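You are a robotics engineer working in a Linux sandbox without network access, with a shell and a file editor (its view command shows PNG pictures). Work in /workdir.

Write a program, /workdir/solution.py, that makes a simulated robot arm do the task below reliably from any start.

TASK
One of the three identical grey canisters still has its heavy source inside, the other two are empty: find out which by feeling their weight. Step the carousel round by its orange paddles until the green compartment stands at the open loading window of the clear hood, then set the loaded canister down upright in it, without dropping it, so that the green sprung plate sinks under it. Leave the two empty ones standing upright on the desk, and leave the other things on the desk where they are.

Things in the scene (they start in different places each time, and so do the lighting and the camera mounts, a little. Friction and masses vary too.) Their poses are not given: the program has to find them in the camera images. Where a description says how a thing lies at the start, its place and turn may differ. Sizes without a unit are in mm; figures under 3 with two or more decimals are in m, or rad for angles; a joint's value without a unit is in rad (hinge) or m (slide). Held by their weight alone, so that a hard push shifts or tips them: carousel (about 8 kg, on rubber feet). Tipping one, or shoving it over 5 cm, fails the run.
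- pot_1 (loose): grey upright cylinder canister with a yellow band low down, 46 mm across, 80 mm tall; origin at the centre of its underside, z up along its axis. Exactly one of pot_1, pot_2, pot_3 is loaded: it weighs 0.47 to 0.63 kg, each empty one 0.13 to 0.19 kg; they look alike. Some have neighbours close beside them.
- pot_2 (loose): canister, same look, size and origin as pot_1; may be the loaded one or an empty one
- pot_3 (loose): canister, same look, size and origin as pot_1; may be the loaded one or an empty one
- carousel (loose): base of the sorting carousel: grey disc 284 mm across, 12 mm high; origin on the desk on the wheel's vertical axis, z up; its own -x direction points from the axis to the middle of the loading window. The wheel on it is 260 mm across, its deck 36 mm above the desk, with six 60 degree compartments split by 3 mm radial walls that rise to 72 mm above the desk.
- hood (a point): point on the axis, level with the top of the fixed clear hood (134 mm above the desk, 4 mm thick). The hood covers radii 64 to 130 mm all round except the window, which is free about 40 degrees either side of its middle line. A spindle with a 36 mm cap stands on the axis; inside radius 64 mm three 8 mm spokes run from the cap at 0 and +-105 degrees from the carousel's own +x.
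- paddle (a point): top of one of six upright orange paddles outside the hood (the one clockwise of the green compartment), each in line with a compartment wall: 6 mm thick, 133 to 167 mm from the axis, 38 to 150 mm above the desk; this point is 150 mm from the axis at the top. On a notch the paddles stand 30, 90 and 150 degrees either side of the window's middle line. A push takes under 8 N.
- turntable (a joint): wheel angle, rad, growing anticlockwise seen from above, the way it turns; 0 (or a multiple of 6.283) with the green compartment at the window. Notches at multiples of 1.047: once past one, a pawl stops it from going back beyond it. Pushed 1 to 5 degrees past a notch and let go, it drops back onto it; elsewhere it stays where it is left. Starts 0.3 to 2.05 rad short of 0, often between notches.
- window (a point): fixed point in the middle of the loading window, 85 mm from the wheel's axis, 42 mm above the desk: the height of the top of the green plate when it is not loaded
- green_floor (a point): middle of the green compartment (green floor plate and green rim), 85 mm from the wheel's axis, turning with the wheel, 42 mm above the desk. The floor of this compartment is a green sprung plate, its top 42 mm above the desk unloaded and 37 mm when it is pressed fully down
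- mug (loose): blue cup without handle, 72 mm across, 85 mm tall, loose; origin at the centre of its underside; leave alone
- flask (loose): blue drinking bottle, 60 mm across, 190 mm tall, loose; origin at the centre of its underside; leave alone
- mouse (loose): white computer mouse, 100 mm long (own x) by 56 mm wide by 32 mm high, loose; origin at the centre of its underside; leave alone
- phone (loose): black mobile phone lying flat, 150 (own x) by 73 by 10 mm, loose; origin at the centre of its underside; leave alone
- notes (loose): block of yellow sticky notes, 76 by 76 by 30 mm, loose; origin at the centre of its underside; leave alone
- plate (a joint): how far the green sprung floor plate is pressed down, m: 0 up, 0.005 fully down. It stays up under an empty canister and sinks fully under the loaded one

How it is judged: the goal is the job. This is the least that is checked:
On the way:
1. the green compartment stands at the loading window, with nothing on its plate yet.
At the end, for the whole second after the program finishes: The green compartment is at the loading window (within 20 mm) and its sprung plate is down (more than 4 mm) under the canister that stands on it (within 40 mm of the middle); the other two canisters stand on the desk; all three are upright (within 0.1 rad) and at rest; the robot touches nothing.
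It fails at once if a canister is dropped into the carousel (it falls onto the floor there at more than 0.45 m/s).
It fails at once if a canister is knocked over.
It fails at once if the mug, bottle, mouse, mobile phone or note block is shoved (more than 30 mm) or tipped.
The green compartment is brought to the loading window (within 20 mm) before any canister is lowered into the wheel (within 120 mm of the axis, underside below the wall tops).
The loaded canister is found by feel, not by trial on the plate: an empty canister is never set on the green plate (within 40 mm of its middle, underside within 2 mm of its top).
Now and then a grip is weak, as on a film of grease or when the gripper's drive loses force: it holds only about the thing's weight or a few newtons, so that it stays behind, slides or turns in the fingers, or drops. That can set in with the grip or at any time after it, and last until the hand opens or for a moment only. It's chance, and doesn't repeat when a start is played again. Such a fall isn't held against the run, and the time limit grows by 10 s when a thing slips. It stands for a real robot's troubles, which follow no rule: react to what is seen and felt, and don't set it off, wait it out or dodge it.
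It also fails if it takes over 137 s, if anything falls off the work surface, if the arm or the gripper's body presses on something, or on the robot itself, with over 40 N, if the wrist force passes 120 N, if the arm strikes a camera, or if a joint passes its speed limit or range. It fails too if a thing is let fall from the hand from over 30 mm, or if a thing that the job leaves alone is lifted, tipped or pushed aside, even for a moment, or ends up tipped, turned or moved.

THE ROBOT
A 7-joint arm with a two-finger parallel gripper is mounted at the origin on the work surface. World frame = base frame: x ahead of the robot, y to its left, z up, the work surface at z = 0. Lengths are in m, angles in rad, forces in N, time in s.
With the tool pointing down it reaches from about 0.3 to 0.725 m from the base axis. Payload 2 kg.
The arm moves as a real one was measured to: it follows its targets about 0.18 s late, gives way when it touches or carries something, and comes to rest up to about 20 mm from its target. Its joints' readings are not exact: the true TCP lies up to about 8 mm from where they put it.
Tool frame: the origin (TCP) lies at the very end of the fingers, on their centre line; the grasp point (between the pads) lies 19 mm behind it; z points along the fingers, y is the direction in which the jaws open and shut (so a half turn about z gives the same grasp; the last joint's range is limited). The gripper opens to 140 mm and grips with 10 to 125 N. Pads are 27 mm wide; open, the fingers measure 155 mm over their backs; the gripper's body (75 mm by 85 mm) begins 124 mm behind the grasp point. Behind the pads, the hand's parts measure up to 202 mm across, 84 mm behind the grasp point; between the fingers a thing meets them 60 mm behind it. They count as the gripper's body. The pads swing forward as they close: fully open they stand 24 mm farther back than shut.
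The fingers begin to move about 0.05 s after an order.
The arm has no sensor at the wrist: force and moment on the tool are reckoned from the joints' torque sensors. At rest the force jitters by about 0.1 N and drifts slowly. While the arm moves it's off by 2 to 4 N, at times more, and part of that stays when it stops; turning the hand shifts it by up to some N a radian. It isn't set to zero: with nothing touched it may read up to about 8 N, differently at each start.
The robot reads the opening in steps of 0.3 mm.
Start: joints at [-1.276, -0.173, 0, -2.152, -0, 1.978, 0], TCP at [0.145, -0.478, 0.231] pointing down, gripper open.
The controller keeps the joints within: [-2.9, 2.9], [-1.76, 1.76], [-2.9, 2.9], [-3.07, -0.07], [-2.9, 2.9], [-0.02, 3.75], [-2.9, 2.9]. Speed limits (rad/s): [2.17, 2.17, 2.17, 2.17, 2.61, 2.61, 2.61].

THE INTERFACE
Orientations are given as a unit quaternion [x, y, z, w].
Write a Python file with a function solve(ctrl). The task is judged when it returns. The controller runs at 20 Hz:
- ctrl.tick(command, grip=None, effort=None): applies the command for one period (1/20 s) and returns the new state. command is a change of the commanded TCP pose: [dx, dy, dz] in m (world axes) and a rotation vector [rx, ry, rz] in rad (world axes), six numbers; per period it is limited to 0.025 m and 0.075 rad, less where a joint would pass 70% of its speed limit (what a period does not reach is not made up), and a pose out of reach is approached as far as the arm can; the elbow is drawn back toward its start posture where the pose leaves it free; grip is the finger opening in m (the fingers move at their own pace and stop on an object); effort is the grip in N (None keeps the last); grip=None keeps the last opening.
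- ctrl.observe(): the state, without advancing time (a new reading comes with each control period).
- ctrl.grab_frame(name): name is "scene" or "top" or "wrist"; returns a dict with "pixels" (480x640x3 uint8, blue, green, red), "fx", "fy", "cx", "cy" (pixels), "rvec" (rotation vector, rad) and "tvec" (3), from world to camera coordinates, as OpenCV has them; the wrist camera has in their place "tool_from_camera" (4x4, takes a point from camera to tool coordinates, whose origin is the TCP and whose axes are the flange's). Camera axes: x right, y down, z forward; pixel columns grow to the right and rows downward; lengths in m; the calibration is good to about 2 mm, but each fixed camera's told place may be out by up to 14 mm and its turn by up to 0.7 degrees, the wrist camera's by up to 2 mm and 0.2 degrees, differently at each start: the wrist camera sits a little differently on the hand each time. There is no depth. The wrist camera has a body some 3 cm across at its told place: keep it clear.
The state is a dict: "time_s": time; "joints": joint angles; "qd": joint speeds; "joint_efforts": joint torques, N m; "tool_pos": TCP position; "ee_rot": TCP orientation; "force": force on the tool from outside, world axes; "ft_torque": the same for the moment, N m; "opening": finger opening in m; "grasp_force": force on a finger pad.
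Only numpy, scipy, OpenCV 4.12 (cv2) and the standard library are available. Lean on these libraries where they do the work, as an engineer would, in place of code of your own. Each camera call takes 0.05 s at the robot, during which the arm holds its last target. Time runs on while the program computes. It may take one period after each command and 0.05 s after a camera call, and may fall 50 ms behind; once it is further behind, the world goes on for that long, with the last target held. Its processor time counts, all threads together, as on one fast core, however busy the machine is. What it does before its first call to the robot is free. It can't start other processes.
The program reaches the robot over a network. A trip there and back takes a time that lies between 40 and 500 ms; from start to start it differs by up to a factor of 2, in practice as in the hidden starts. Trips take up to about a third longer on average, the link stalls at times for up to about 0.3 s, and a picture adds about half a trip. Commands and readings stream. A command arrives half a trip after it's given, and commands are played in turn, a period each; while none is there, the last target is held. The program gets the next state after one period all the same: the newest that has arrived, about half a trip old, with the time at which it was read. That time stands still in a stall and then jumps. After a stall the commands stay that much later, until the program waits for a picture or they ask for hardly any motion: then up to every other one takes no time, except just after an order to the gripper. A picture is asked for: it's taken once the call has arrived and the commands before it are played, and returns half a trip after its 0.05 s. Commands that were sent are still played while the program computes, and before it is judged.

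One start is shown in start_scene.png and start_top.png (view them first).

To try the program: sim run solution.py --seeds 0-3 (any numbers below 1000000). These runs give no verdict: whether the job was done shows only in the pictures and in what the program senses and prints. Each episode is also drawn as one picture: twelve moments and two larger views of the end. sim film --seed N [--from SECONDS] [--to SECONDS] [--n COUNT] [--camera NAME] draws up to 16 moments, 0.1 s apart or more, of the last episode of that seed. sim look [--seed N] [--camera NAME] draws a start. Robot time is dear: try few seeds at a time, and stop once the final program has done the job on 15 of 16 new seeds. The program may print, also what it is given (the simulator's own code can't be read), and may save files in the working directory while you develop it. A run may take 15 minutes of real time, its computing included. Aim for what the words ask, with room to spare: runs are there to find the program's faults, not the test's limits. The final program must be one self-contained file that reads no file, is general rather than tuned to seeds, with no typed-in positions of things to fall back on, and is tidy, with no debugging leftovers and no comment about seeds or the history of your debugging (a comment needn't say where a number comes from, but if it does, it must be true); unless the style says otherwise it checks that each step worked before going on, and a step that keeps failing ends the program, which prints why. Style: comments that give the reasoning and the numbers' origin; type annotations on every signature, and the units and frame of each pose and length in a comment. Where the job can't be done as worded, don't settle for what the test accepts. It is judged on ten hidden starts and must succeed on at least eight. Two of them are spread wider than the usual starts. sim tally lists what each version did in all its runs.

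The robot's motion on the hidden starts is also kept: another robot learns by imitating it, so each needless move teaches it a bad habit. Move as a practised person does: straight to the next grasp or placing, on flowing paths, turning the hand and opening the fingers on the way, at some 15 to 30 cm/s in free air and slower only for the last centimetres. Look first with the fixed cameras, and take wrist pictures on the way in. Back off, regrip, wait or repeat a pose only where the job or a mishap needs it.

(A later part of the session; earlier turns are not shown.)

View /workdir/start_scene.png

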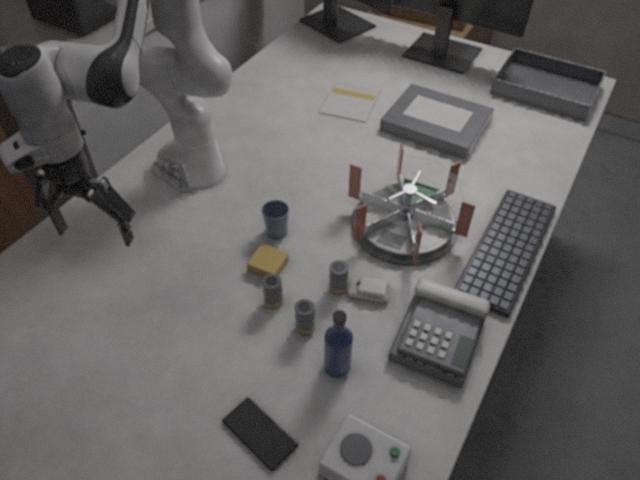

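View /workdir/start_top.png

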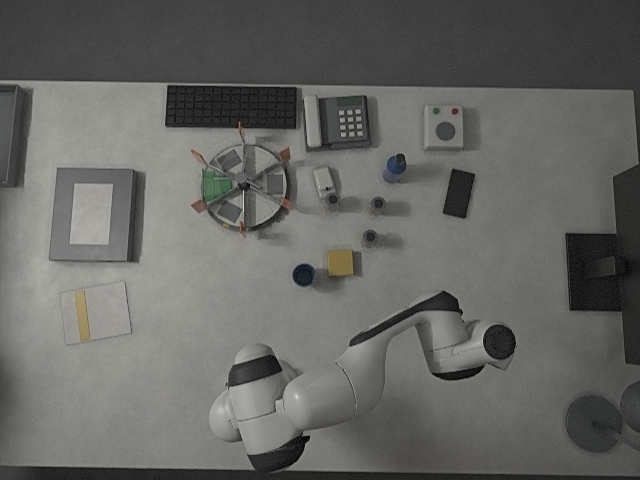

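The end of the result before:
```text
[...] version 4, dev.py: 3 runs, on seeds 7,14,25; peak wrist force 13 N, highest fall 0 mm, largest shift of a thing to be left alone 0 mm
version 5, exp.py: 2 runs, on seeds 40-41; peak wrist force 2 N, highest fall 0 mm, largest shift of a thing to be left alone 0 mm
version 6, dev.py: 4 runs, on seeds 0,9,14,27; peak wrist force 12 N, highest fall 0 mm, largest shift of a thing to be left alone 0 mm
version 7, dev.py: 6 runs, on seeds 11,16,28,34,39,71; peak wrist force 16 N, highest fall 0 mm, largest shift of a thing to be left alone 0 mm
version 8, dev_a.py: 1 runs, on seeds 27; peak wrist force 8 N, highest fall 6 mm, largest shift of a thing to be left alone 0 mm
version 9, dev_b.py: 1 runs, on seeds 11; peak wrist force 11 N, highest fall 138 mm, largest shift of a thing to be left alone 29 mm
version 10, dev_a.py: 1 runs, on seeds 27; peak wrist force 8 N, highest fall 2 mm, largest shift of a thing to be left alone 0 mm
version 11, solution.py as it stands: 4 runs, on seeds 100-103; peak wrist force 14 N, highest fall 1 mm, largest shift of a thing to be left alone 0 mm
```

```bash
cd /workdir && sim film --seed 100 --from 15 --to 24 --n 16 --camera wrist; sim film --seed 102 --from 26 --to 35 --n 16 --camera wrist; grep -n DBG p2.py; cat wrap.py
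```

```text
picture: /workdir/pics/part_1_100.png
picture: /workdir/pics/part_2_102.png
295:        print('  cands', [(s[1].round(2).tolist(), round(float(s[0]), 2)) for s in find_canisters.s[:5]], find_mug_and_bottle.s[-2:])  # DBG
373:        print("  votes", self.votes.max(), self.votes[np.abs(wrap(HEADINGS - seen.window)) > 0.2].max(), fit_paddles.q)  # DBG
390:            print("  short", np.degrees(short))  # DBG
448:        print("  spot", canister.xy, lid, find_lid.s, np.degrees(look[3]), clearance(np.array([np.r_[canister.xy, GRIP_Z, look[3]]]), OPEN, False, self.posts(canister)))  # DBG
508:        print("  lift r %.2f sag %.1f pull %.1f slid %.1f" % (np.linalg.norm(canister.xy), sag * 1e3, np.mean(before) - np.mean(after) - 1.7, slid * 1e3), hang, find_lid.s, arm.state["grasp_force"], arm.readings[closed]["tool_pos"] - np.r_[canister.xy, GRIP_Z])  # DBG
584:            print("  over", hang, self.seat() - arm.goal[:2], np.degrees(self.turn_left()), arm.state["grasp_force"])  # DBG
595:                print("  down", relief, arm.force()[2] - carrying, arm.pose()[:3] - np.r_[xy, rest])  # DBG
619:        print("  end", None if lid is None else lid - top, find_lid.s)  # DBG


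import pickle as _pk, os as _os, traceback as _tb
_solve = solve
class _Rec:
    def __init__(s, c): s.c=c; s.log=[]; s.fr=[]
    def observe(s): return s.c.observe()
    def tick(s, cmd, grip=None, effort=None):
        import sys
        st=s.c.tick(cmd,grip,effort); f=sys._getframe(1); a=f.f_locals['self']; names=[]
        while f: names.append(f.f_code.co_name); f=f.f_back
        s.log.append(dict(st,goal=a.goal.copy(),sent=a.sent.copy(),err=a.error.copy(),grip=grip,delay=a.delay,who=names[:6])); return st
    def grab_frame(s, n):
        f=s.c.grab_frame(n); s.fr.append((n,f,s.c.observe(),len(s.log))); return f
def solve(ctrl):
    np.set_printoptions(precision=4,suppress=True)
    r=_Rec(ctrl)
    try: _solve(r)
    except Exception: print(_tb.format_exc())
    k=f"d/r{len(_os.listdir('d')):03d}_{_os.getpid()}_{int(abs(r.fr[0][1]['tvec'][0])*1e6)}.pkl"; _pk.dump((r.log,r.fr),open(k,'wb')); print(k)
```

View /workdir/pics/part_1_100.png

View /workdir/pics/part_2_102.png

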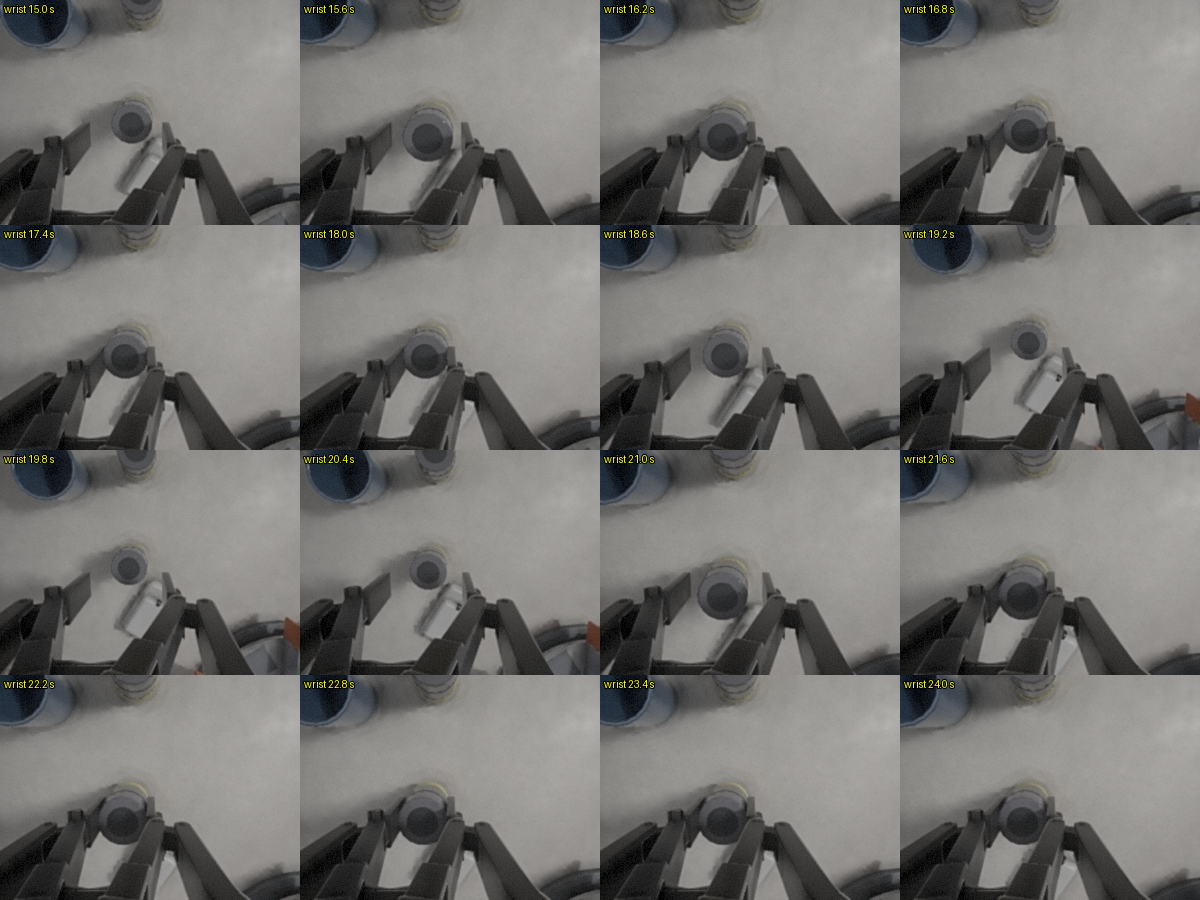

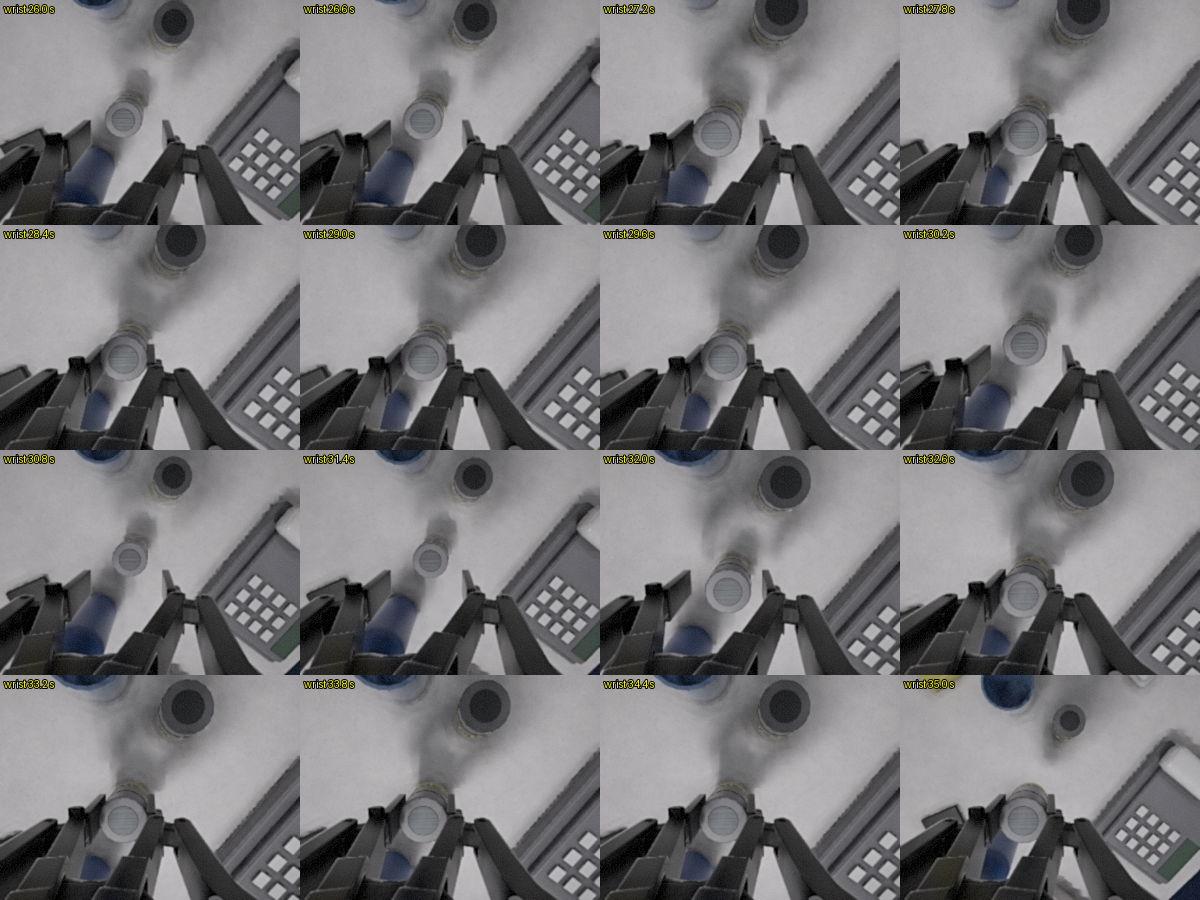

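```bash
cd /workdir && sim run solution.py --seeds 104-107; sim tally | tail -1
```

View /workdir/pics/film_25_101.png

View /workdir/pics/film_25_103.png

```text
seed 104: ran (30.04 s, 0.54 s of it while the program computed)
  peaks (forces smoothed over 0.04 s; joint_speed as a share of its limit): {'wrist_N': 13.89, 'joint_speed': 0.4}
  printed:
    turn left to the window: 82.5 degrees
    turn left to the window: 2.0 degrees
    this canister weighs 6.7 N
    the loaded canister stands on the green plate
seed 105: ran (66.58 s, 0.94 s of it while the program computed)
  peaks (forces smoothed over 0.04 s; joint_speed as a share of its limit): {'wrist_N': 12.28, 'joint_speed': 0.42}
  printed:
    turn left to the window: 75.9 degrees
    turn left to the window: -2.0 degrees
    the canister slipped; gripping it afresh
    the canister slipped; gripping it afresh
    the canister slipped; gripping it afresh
    the canister slipped; gripping it afresh
    the canister slipped; gripping it afresh
    this canister weighs 1.8 N
    the canister slipped; gripping it afresh
    the canister slipped; gripping it afresh
    the canister slipped; gripping it afresh
    Stopped: no canister was felt to be the loaded one.
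seed 106: ran (30.66 s, 0.53 s of it while the program computed)
  peaks (forces smoothed over 0.04 s; joint_speed as a share of its limit): {'wrist_N': 7.67, 'joint_speed': 0.4}
  printed:
    turn left to the window: 22.7 degrees
    turn left to the window: 1.4 degrees
    this canister weighs 1.8 N
    this canister weighs 5.3 N
    the loaded canister stands on the green plate
seed 107: ran (24.68 s, 0.38 s of it while the program computed)
  peaks (forces smoothed over 0.04 s; joint_speed as a share of its limit): {'wrist_N': 11.08, 'joint_speed': 0.39}
  printed:
    turn left to the window: 68.3 degrees
    turn left to the window: -0.1 degrees
    this canister weighs 5.7 N
    the loaded canister stands on the green plate
seed 104 drawn, picture: /workdir/pics/film_29_104.png
seed 105 drawn, picture: /workdir/pics/film_29_105.png
seed 106 drawn, picture: /workdir/pics/film_29_106.png
seed 107 drawn, picture: /workdir/pics/film_29_107.png
4 run
version 11, solution.py as it stands: 8 runs, on seeds 100-107; peak wrist force 14 N, highest fall 7 mm, largest shift of a thing to be left alone 1 mm
```

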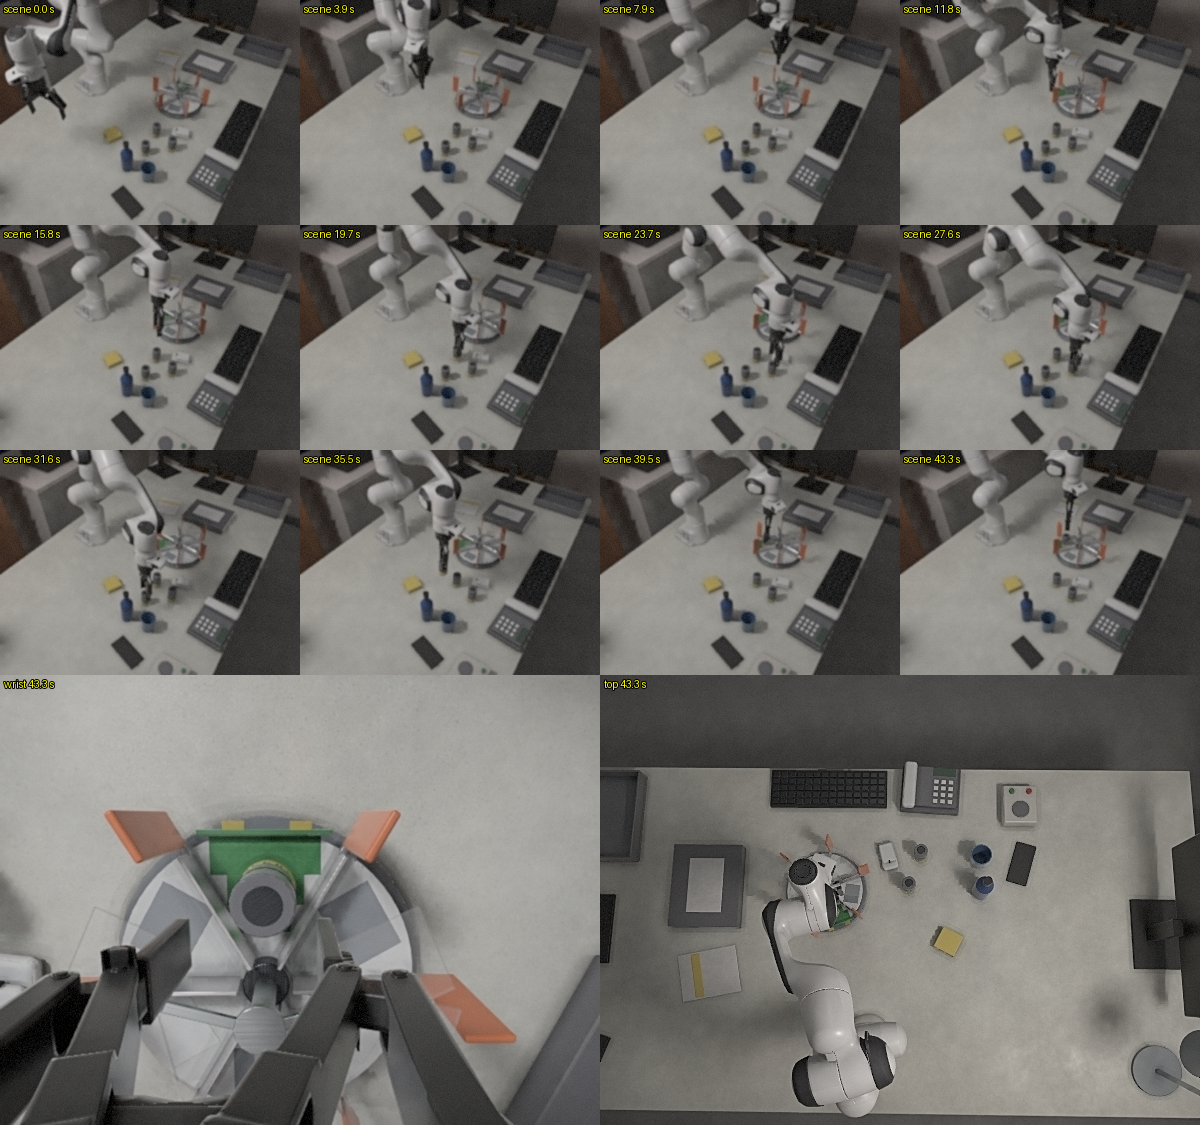

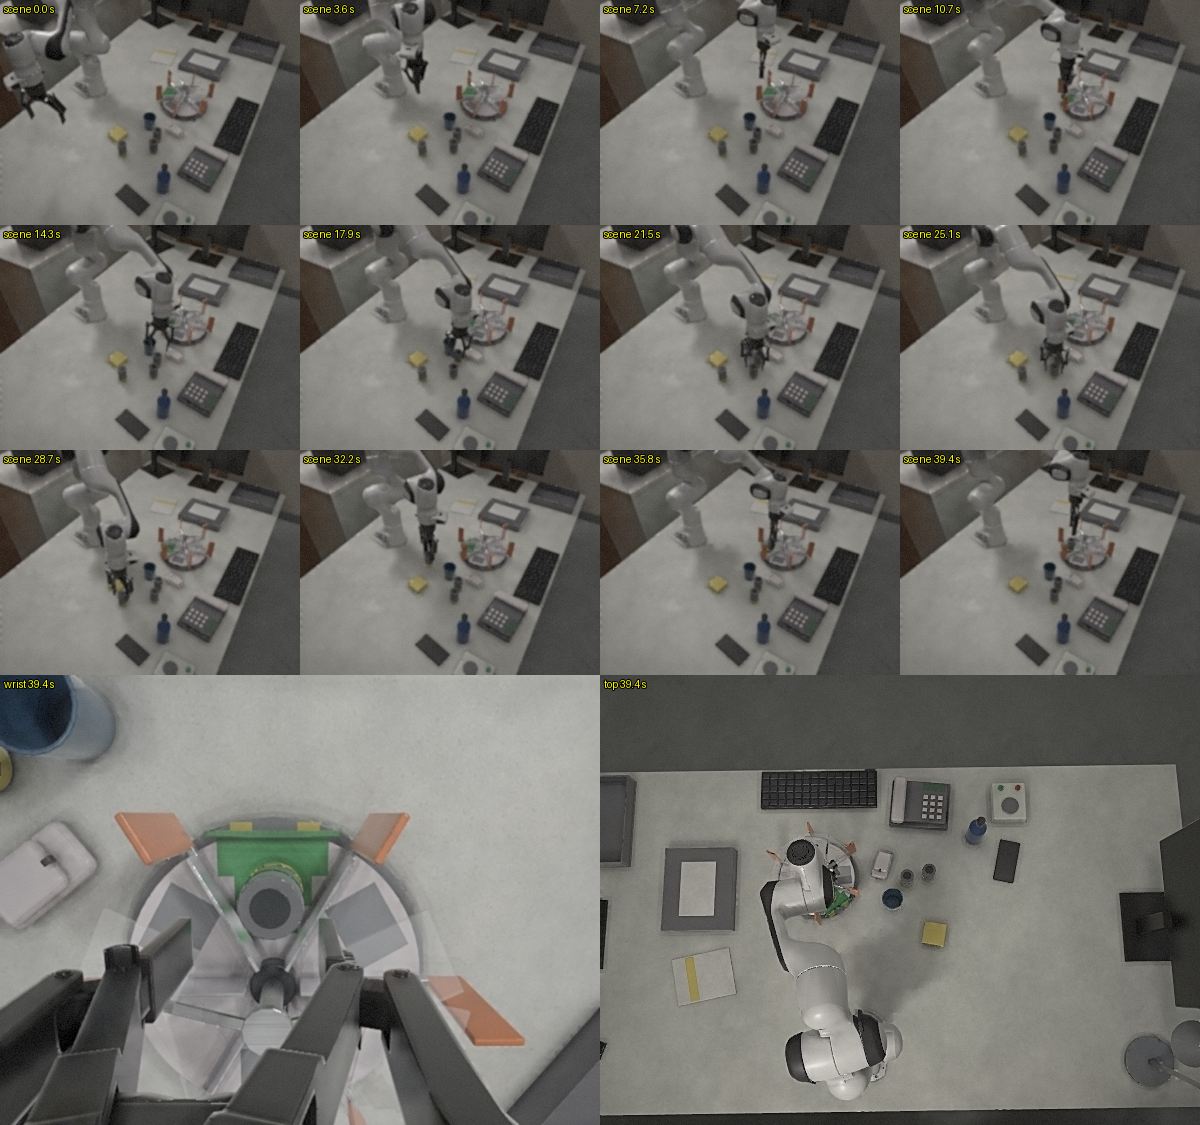

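```bash
cd /workdir && sim film --seed 105 --from 15 --to 27 --n 16 --camera wrist; sim run dev.py --seeds 105
```

```text
picture: /workdir/pics/part_3_105.png
seed 105: ran (51.68 s, 0.71 s of it while the program computed)
  peaks (forces smoothed over 0.04 s; joint_speed as a share of its limit): {'wrist_N': 12.41, 'joint_speed': 0.42}
  printed:
      cands [([0.63, -0.19], 1.37), ([0.55, -0.4], 1.35), ([0.52, -0.16], 1.27), ([0.7, -0.27], 0.86), ([0.59, -0.48], 0.77)] [4.129036962985992, 4.432881712913513]
      votes 1.3986684695264133 0.6160992117050528 0.9574468085106383
    turn left to the window: 75.9 degrees
      short 0.8359821839213392
      votes 2.7771908311418763 1.313045901927282 0.8872727272727273
    turn left to the window: -2.0 degrees
      spot [ 0.5091 -0.1885] [ 0.5077 -0.1872  0.0868] 0.7022873 69.68436214457579 [0.0268]
      lift r 0.54 sag 3.2 pull 1.3 slid 5.3 [-0.0025  0.0002 -0.0496] 0.6164212 50.331604744060314 [ 0.0039 -0.0011  0.0052]
    this canister weighs 1.7 N
      spot [ 0.6199 -0.216 ] [ 0.618  -0.2161  0.086 ] 0.66169405 40.79032906910721 [0.0323]
      lift r 0.66 sag 12.4 pull 5.6 slid 10.4 [-0.0016 -0.0004 -0.0547] 0.55806977 49.81388599961065 [ 0.0045 -0.0014  0.0042]
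    the canister slipped; gripping it afresh
      spot [ 0.6195 -0.2154] [ 0.6109 -0.2144  0.0873] 0.68290186 40.825176809603796 [0.0321]
      lift r 0.65 sag 13.7 pull 6.5 slid 16.4 [ 0.0056  0.0056 -0.0561] 0.65271527 50.369957886259726 [-0.0043  0.0012  0.0009]
    the canister slipped; gripping it afresh
      spot [ 0.6124 -0.2136] [ 0.6024 -0.2076  0.0863] 0.6970653 35.767454325457784 [0.031]
      lift r 0.64 sag 13.8 pull 5.1 slid 10.5 [ 0.0052  0.0044 -0.0513] 0.61653376 49.746807086630724 [-0.0045 -0.0012  0.0011]
    the canister slipped; gripping it afresh
      spot [ 0.6037 -0.2069] [ 0.5978 -0.2011  0.0868] 0.7766433 16.083680493915473 [0.0453]
      lift r 0.63 sag 12.9 pull 6.3 slid 8.5 [ 0.0035  0.0018 -0.0503] 0.60501355 50.42467115967156 [-0.0019 -0.0018  0.0026]
    this canister weighs 7.2 N
      over [ 0.0041  0.001  -0.0492] [-0.0012  0.0041] -2.1641416128126156 50.391476095610415
      down 5.96221301097911 4.303642872048413 [ 0.0024 -0.0002  0.0002]
      end [-0.0018 -0.0003  0.0089] 0.6637422
    the loaded canister stands on the green plate
    d/r021_13041_88298.pkl
seed 105 drawn, picture: /workdir/pics/film_30_105.png
1 run
```

View /workdir/pics/part_3_105.png

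```bash
cd /workdir && cat show.py; ls d; python3 - <<'E'
import pickle,glob,numpy as np,cv2
log,fr=pickle.load(open(glob.glob('d/r021*')[0],'rb'))
ims=[f[1]['pixels'][60:400,150:490] for f in fr if f[0]=='wrist'][2:14]
cv2.imwrite('a.png',np.vstack([np.hstack(ims[i:i+4]) for i in range(0,12,4)]))
E
```

View /workdir/a.png

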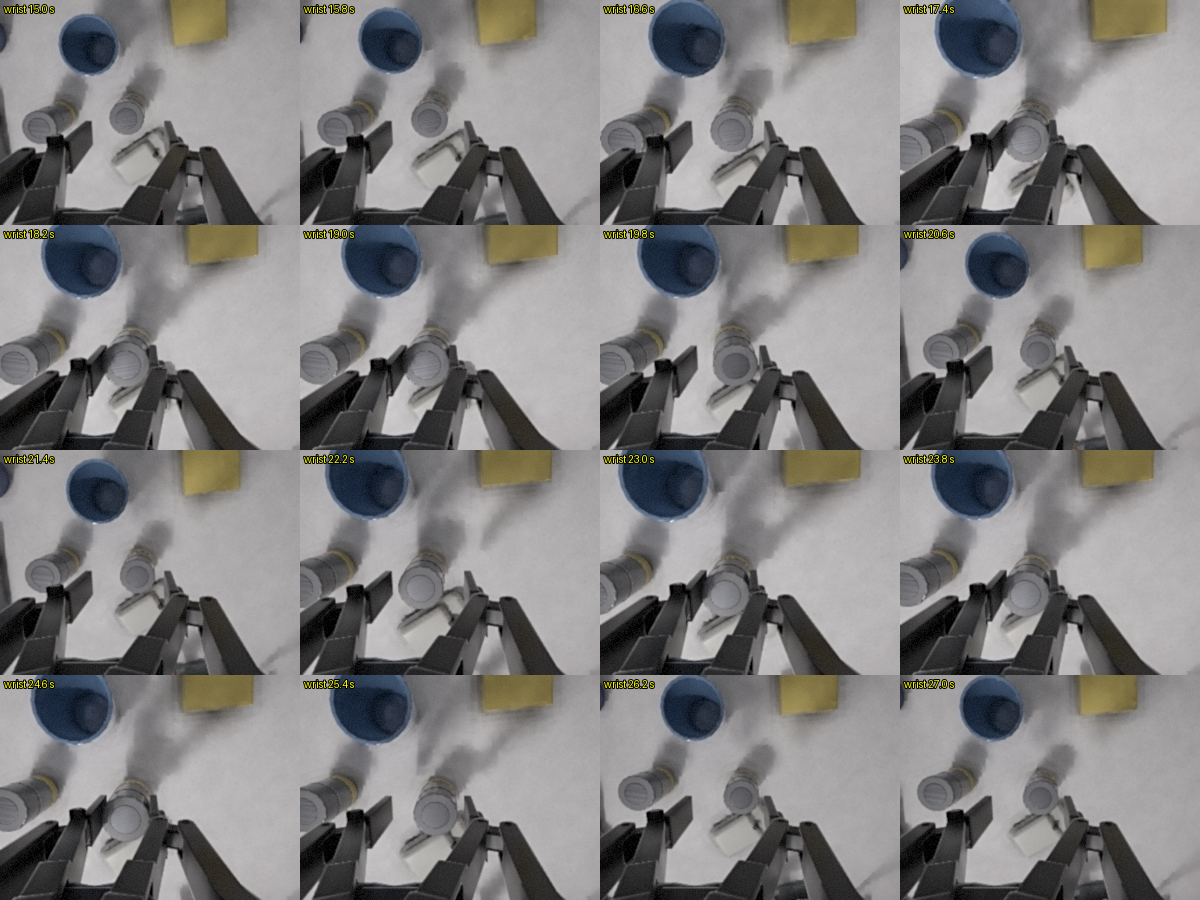

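```text
import pickle,cv2,numpy as np,sys,glob
from scipy.spatial.transform import Rotation as Ro
np.set_printoptions(precision=1,suppress=True,linewidth=220)
log,fr=pickle.load(open(glob.glob(f'd/r{int(sys.argv[1]):03d}*')[0],'rb'))
w=[f[1]['pixels'] for f in fr[2:]]
while len(w)%3:w.append(w[0]*0)
cv2.imwrite('a.png',np.vstack([np.hstack(w[i:i+3]) for i in range(0,len(w),3)]))
a,b,st=[float(x) for x in sys.argv[2:5]] if len(sys.argv)>2 else (0,0,1)
for i,s in enumerate(log):
  if a<=s['time_s']<=b and i%st==0:
    R=Ro.from_quat(s['ee_rot']).as_matrix()
    print('%.2f'%s['time_s'],s['who'][2][:8],s['who'][3][:8],s['goal'][:3]*1e3,'%.0f'%np.degrees(s['goal'][3]),s['tool_pos']*1e3,s['err'][:3]*1e3,np.degrees(R[:2,2]),s['force'],'%.1f %.0f'%(s['opening']*1e3,s['grasp_force']))
c000.pkl
f001.pkl
r002_8778_89112.pkl
r003_10566_128015.pkl
r004_10568_116861.pkl
r005_10569_114778.pkl
r006_13325_113097.pkl
r007_13324_110659.pkl
r008_14833_127172.pkl
r009_14832_121096.pkl
r010_14831_103102.pkl
r011_14827_128015.pkl
r012_23392_132720.pkl
r013_23399_145435.pkl
r014_23397_91031.pkl
r015_23398_108873.pkl
r016_25134_102221.pkl
r017_25131_95847.pkl
r018_30212_127172.pkl
r019_31170_102221.pkl
r020_32402_127172.pkl
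r021_13041_88298.pkl
```

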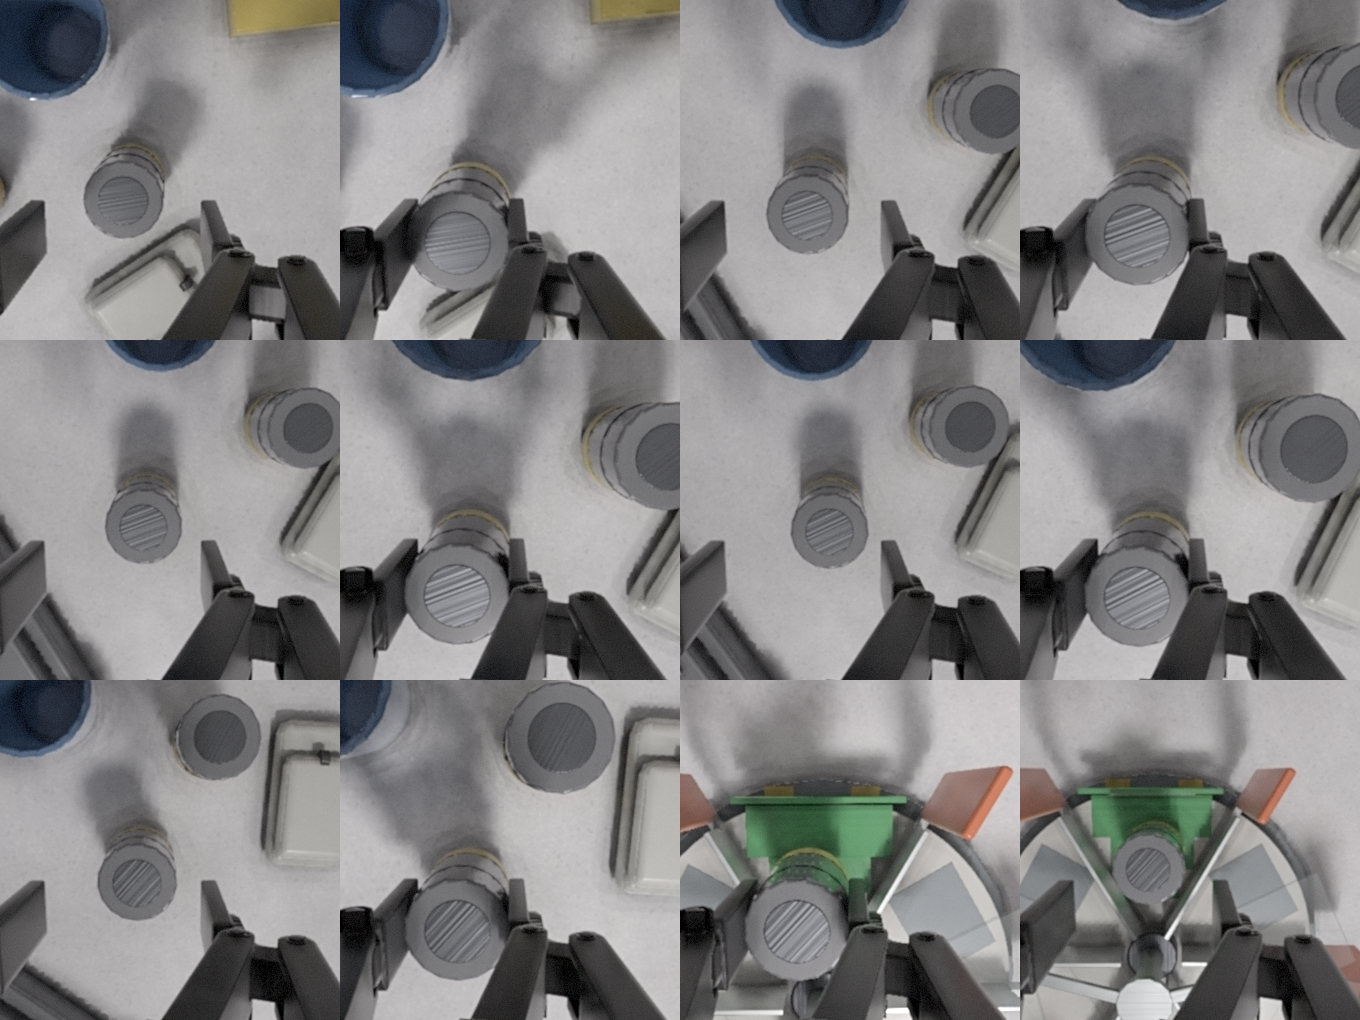

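```bash
cd /workdir && cat > t20.py <<'E'
import pickle,glob,numpy as np,cv2,sys
from scipy.ndimage import map_coordinates
exec(open('p1.py').read())
np.set_printoptions(precision=1,suppress=True,linewidth=200)
import matplotlib; matplotlib.use('Agg')
import matplotlib.pyplot as plt
log,fr=pickle.load(open(glob.glob('d/r021*')[0],'rb'))
print(fr[3][1]['fx'],fr[3][1]['tool_from_camera'].round(3).tolist())
fig,ax=plt.subplots(4,4,figsize=(16,12));ax=ax.ravel();k=0
for n in ('021','012'):
  log,fr=pickle.load(open(glob.glob(f'd/r{n}*')[0],'rb'))
  for name,f,st,i in fr[4:12]:
    v=View(f,st);h=st['tool_pos']
    held=st['opening']<0.055
    g=h+[0,0,0.034] if held else np.r_[h[:2],0.08]
    lid=find_lid(v,g,0.03,drop=0.02 if held else 0)
    if lid is None: continue
    r=np.arange(0.008,0.028,0.0001);a=unit(np.linspace(0,2*np.pi,90))
    P=v.sample(v.grey,at_height(lid[:2]+r[:,None,None]*a,lid[2]))
    ax[k].imshow(P,cmap='gray',aspect='auto',extent=[0,360,28,8]);ax[k].axhline(14,c='r',lw=.5);ax[k].axhline(22.2,c='r',lw=.5);ax[k].set_title(f'{n} {held} {(lid-g)[2]*1e3:.1f}');k+=1
plt.tight_layout();plt.savefig('a.png',dpi=85)
E
python3 t20.py
```

View /workdir/a.png

```text
Traceback (most recent call last):
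  File "/workdir/t20.py", line 5, in <module>
    import matplotlib; matplotlib.use('Agg')
    ^^^^^^^^^^^^^^^^^
ModuleNotFoundError: No module named 'matplotlib'
```

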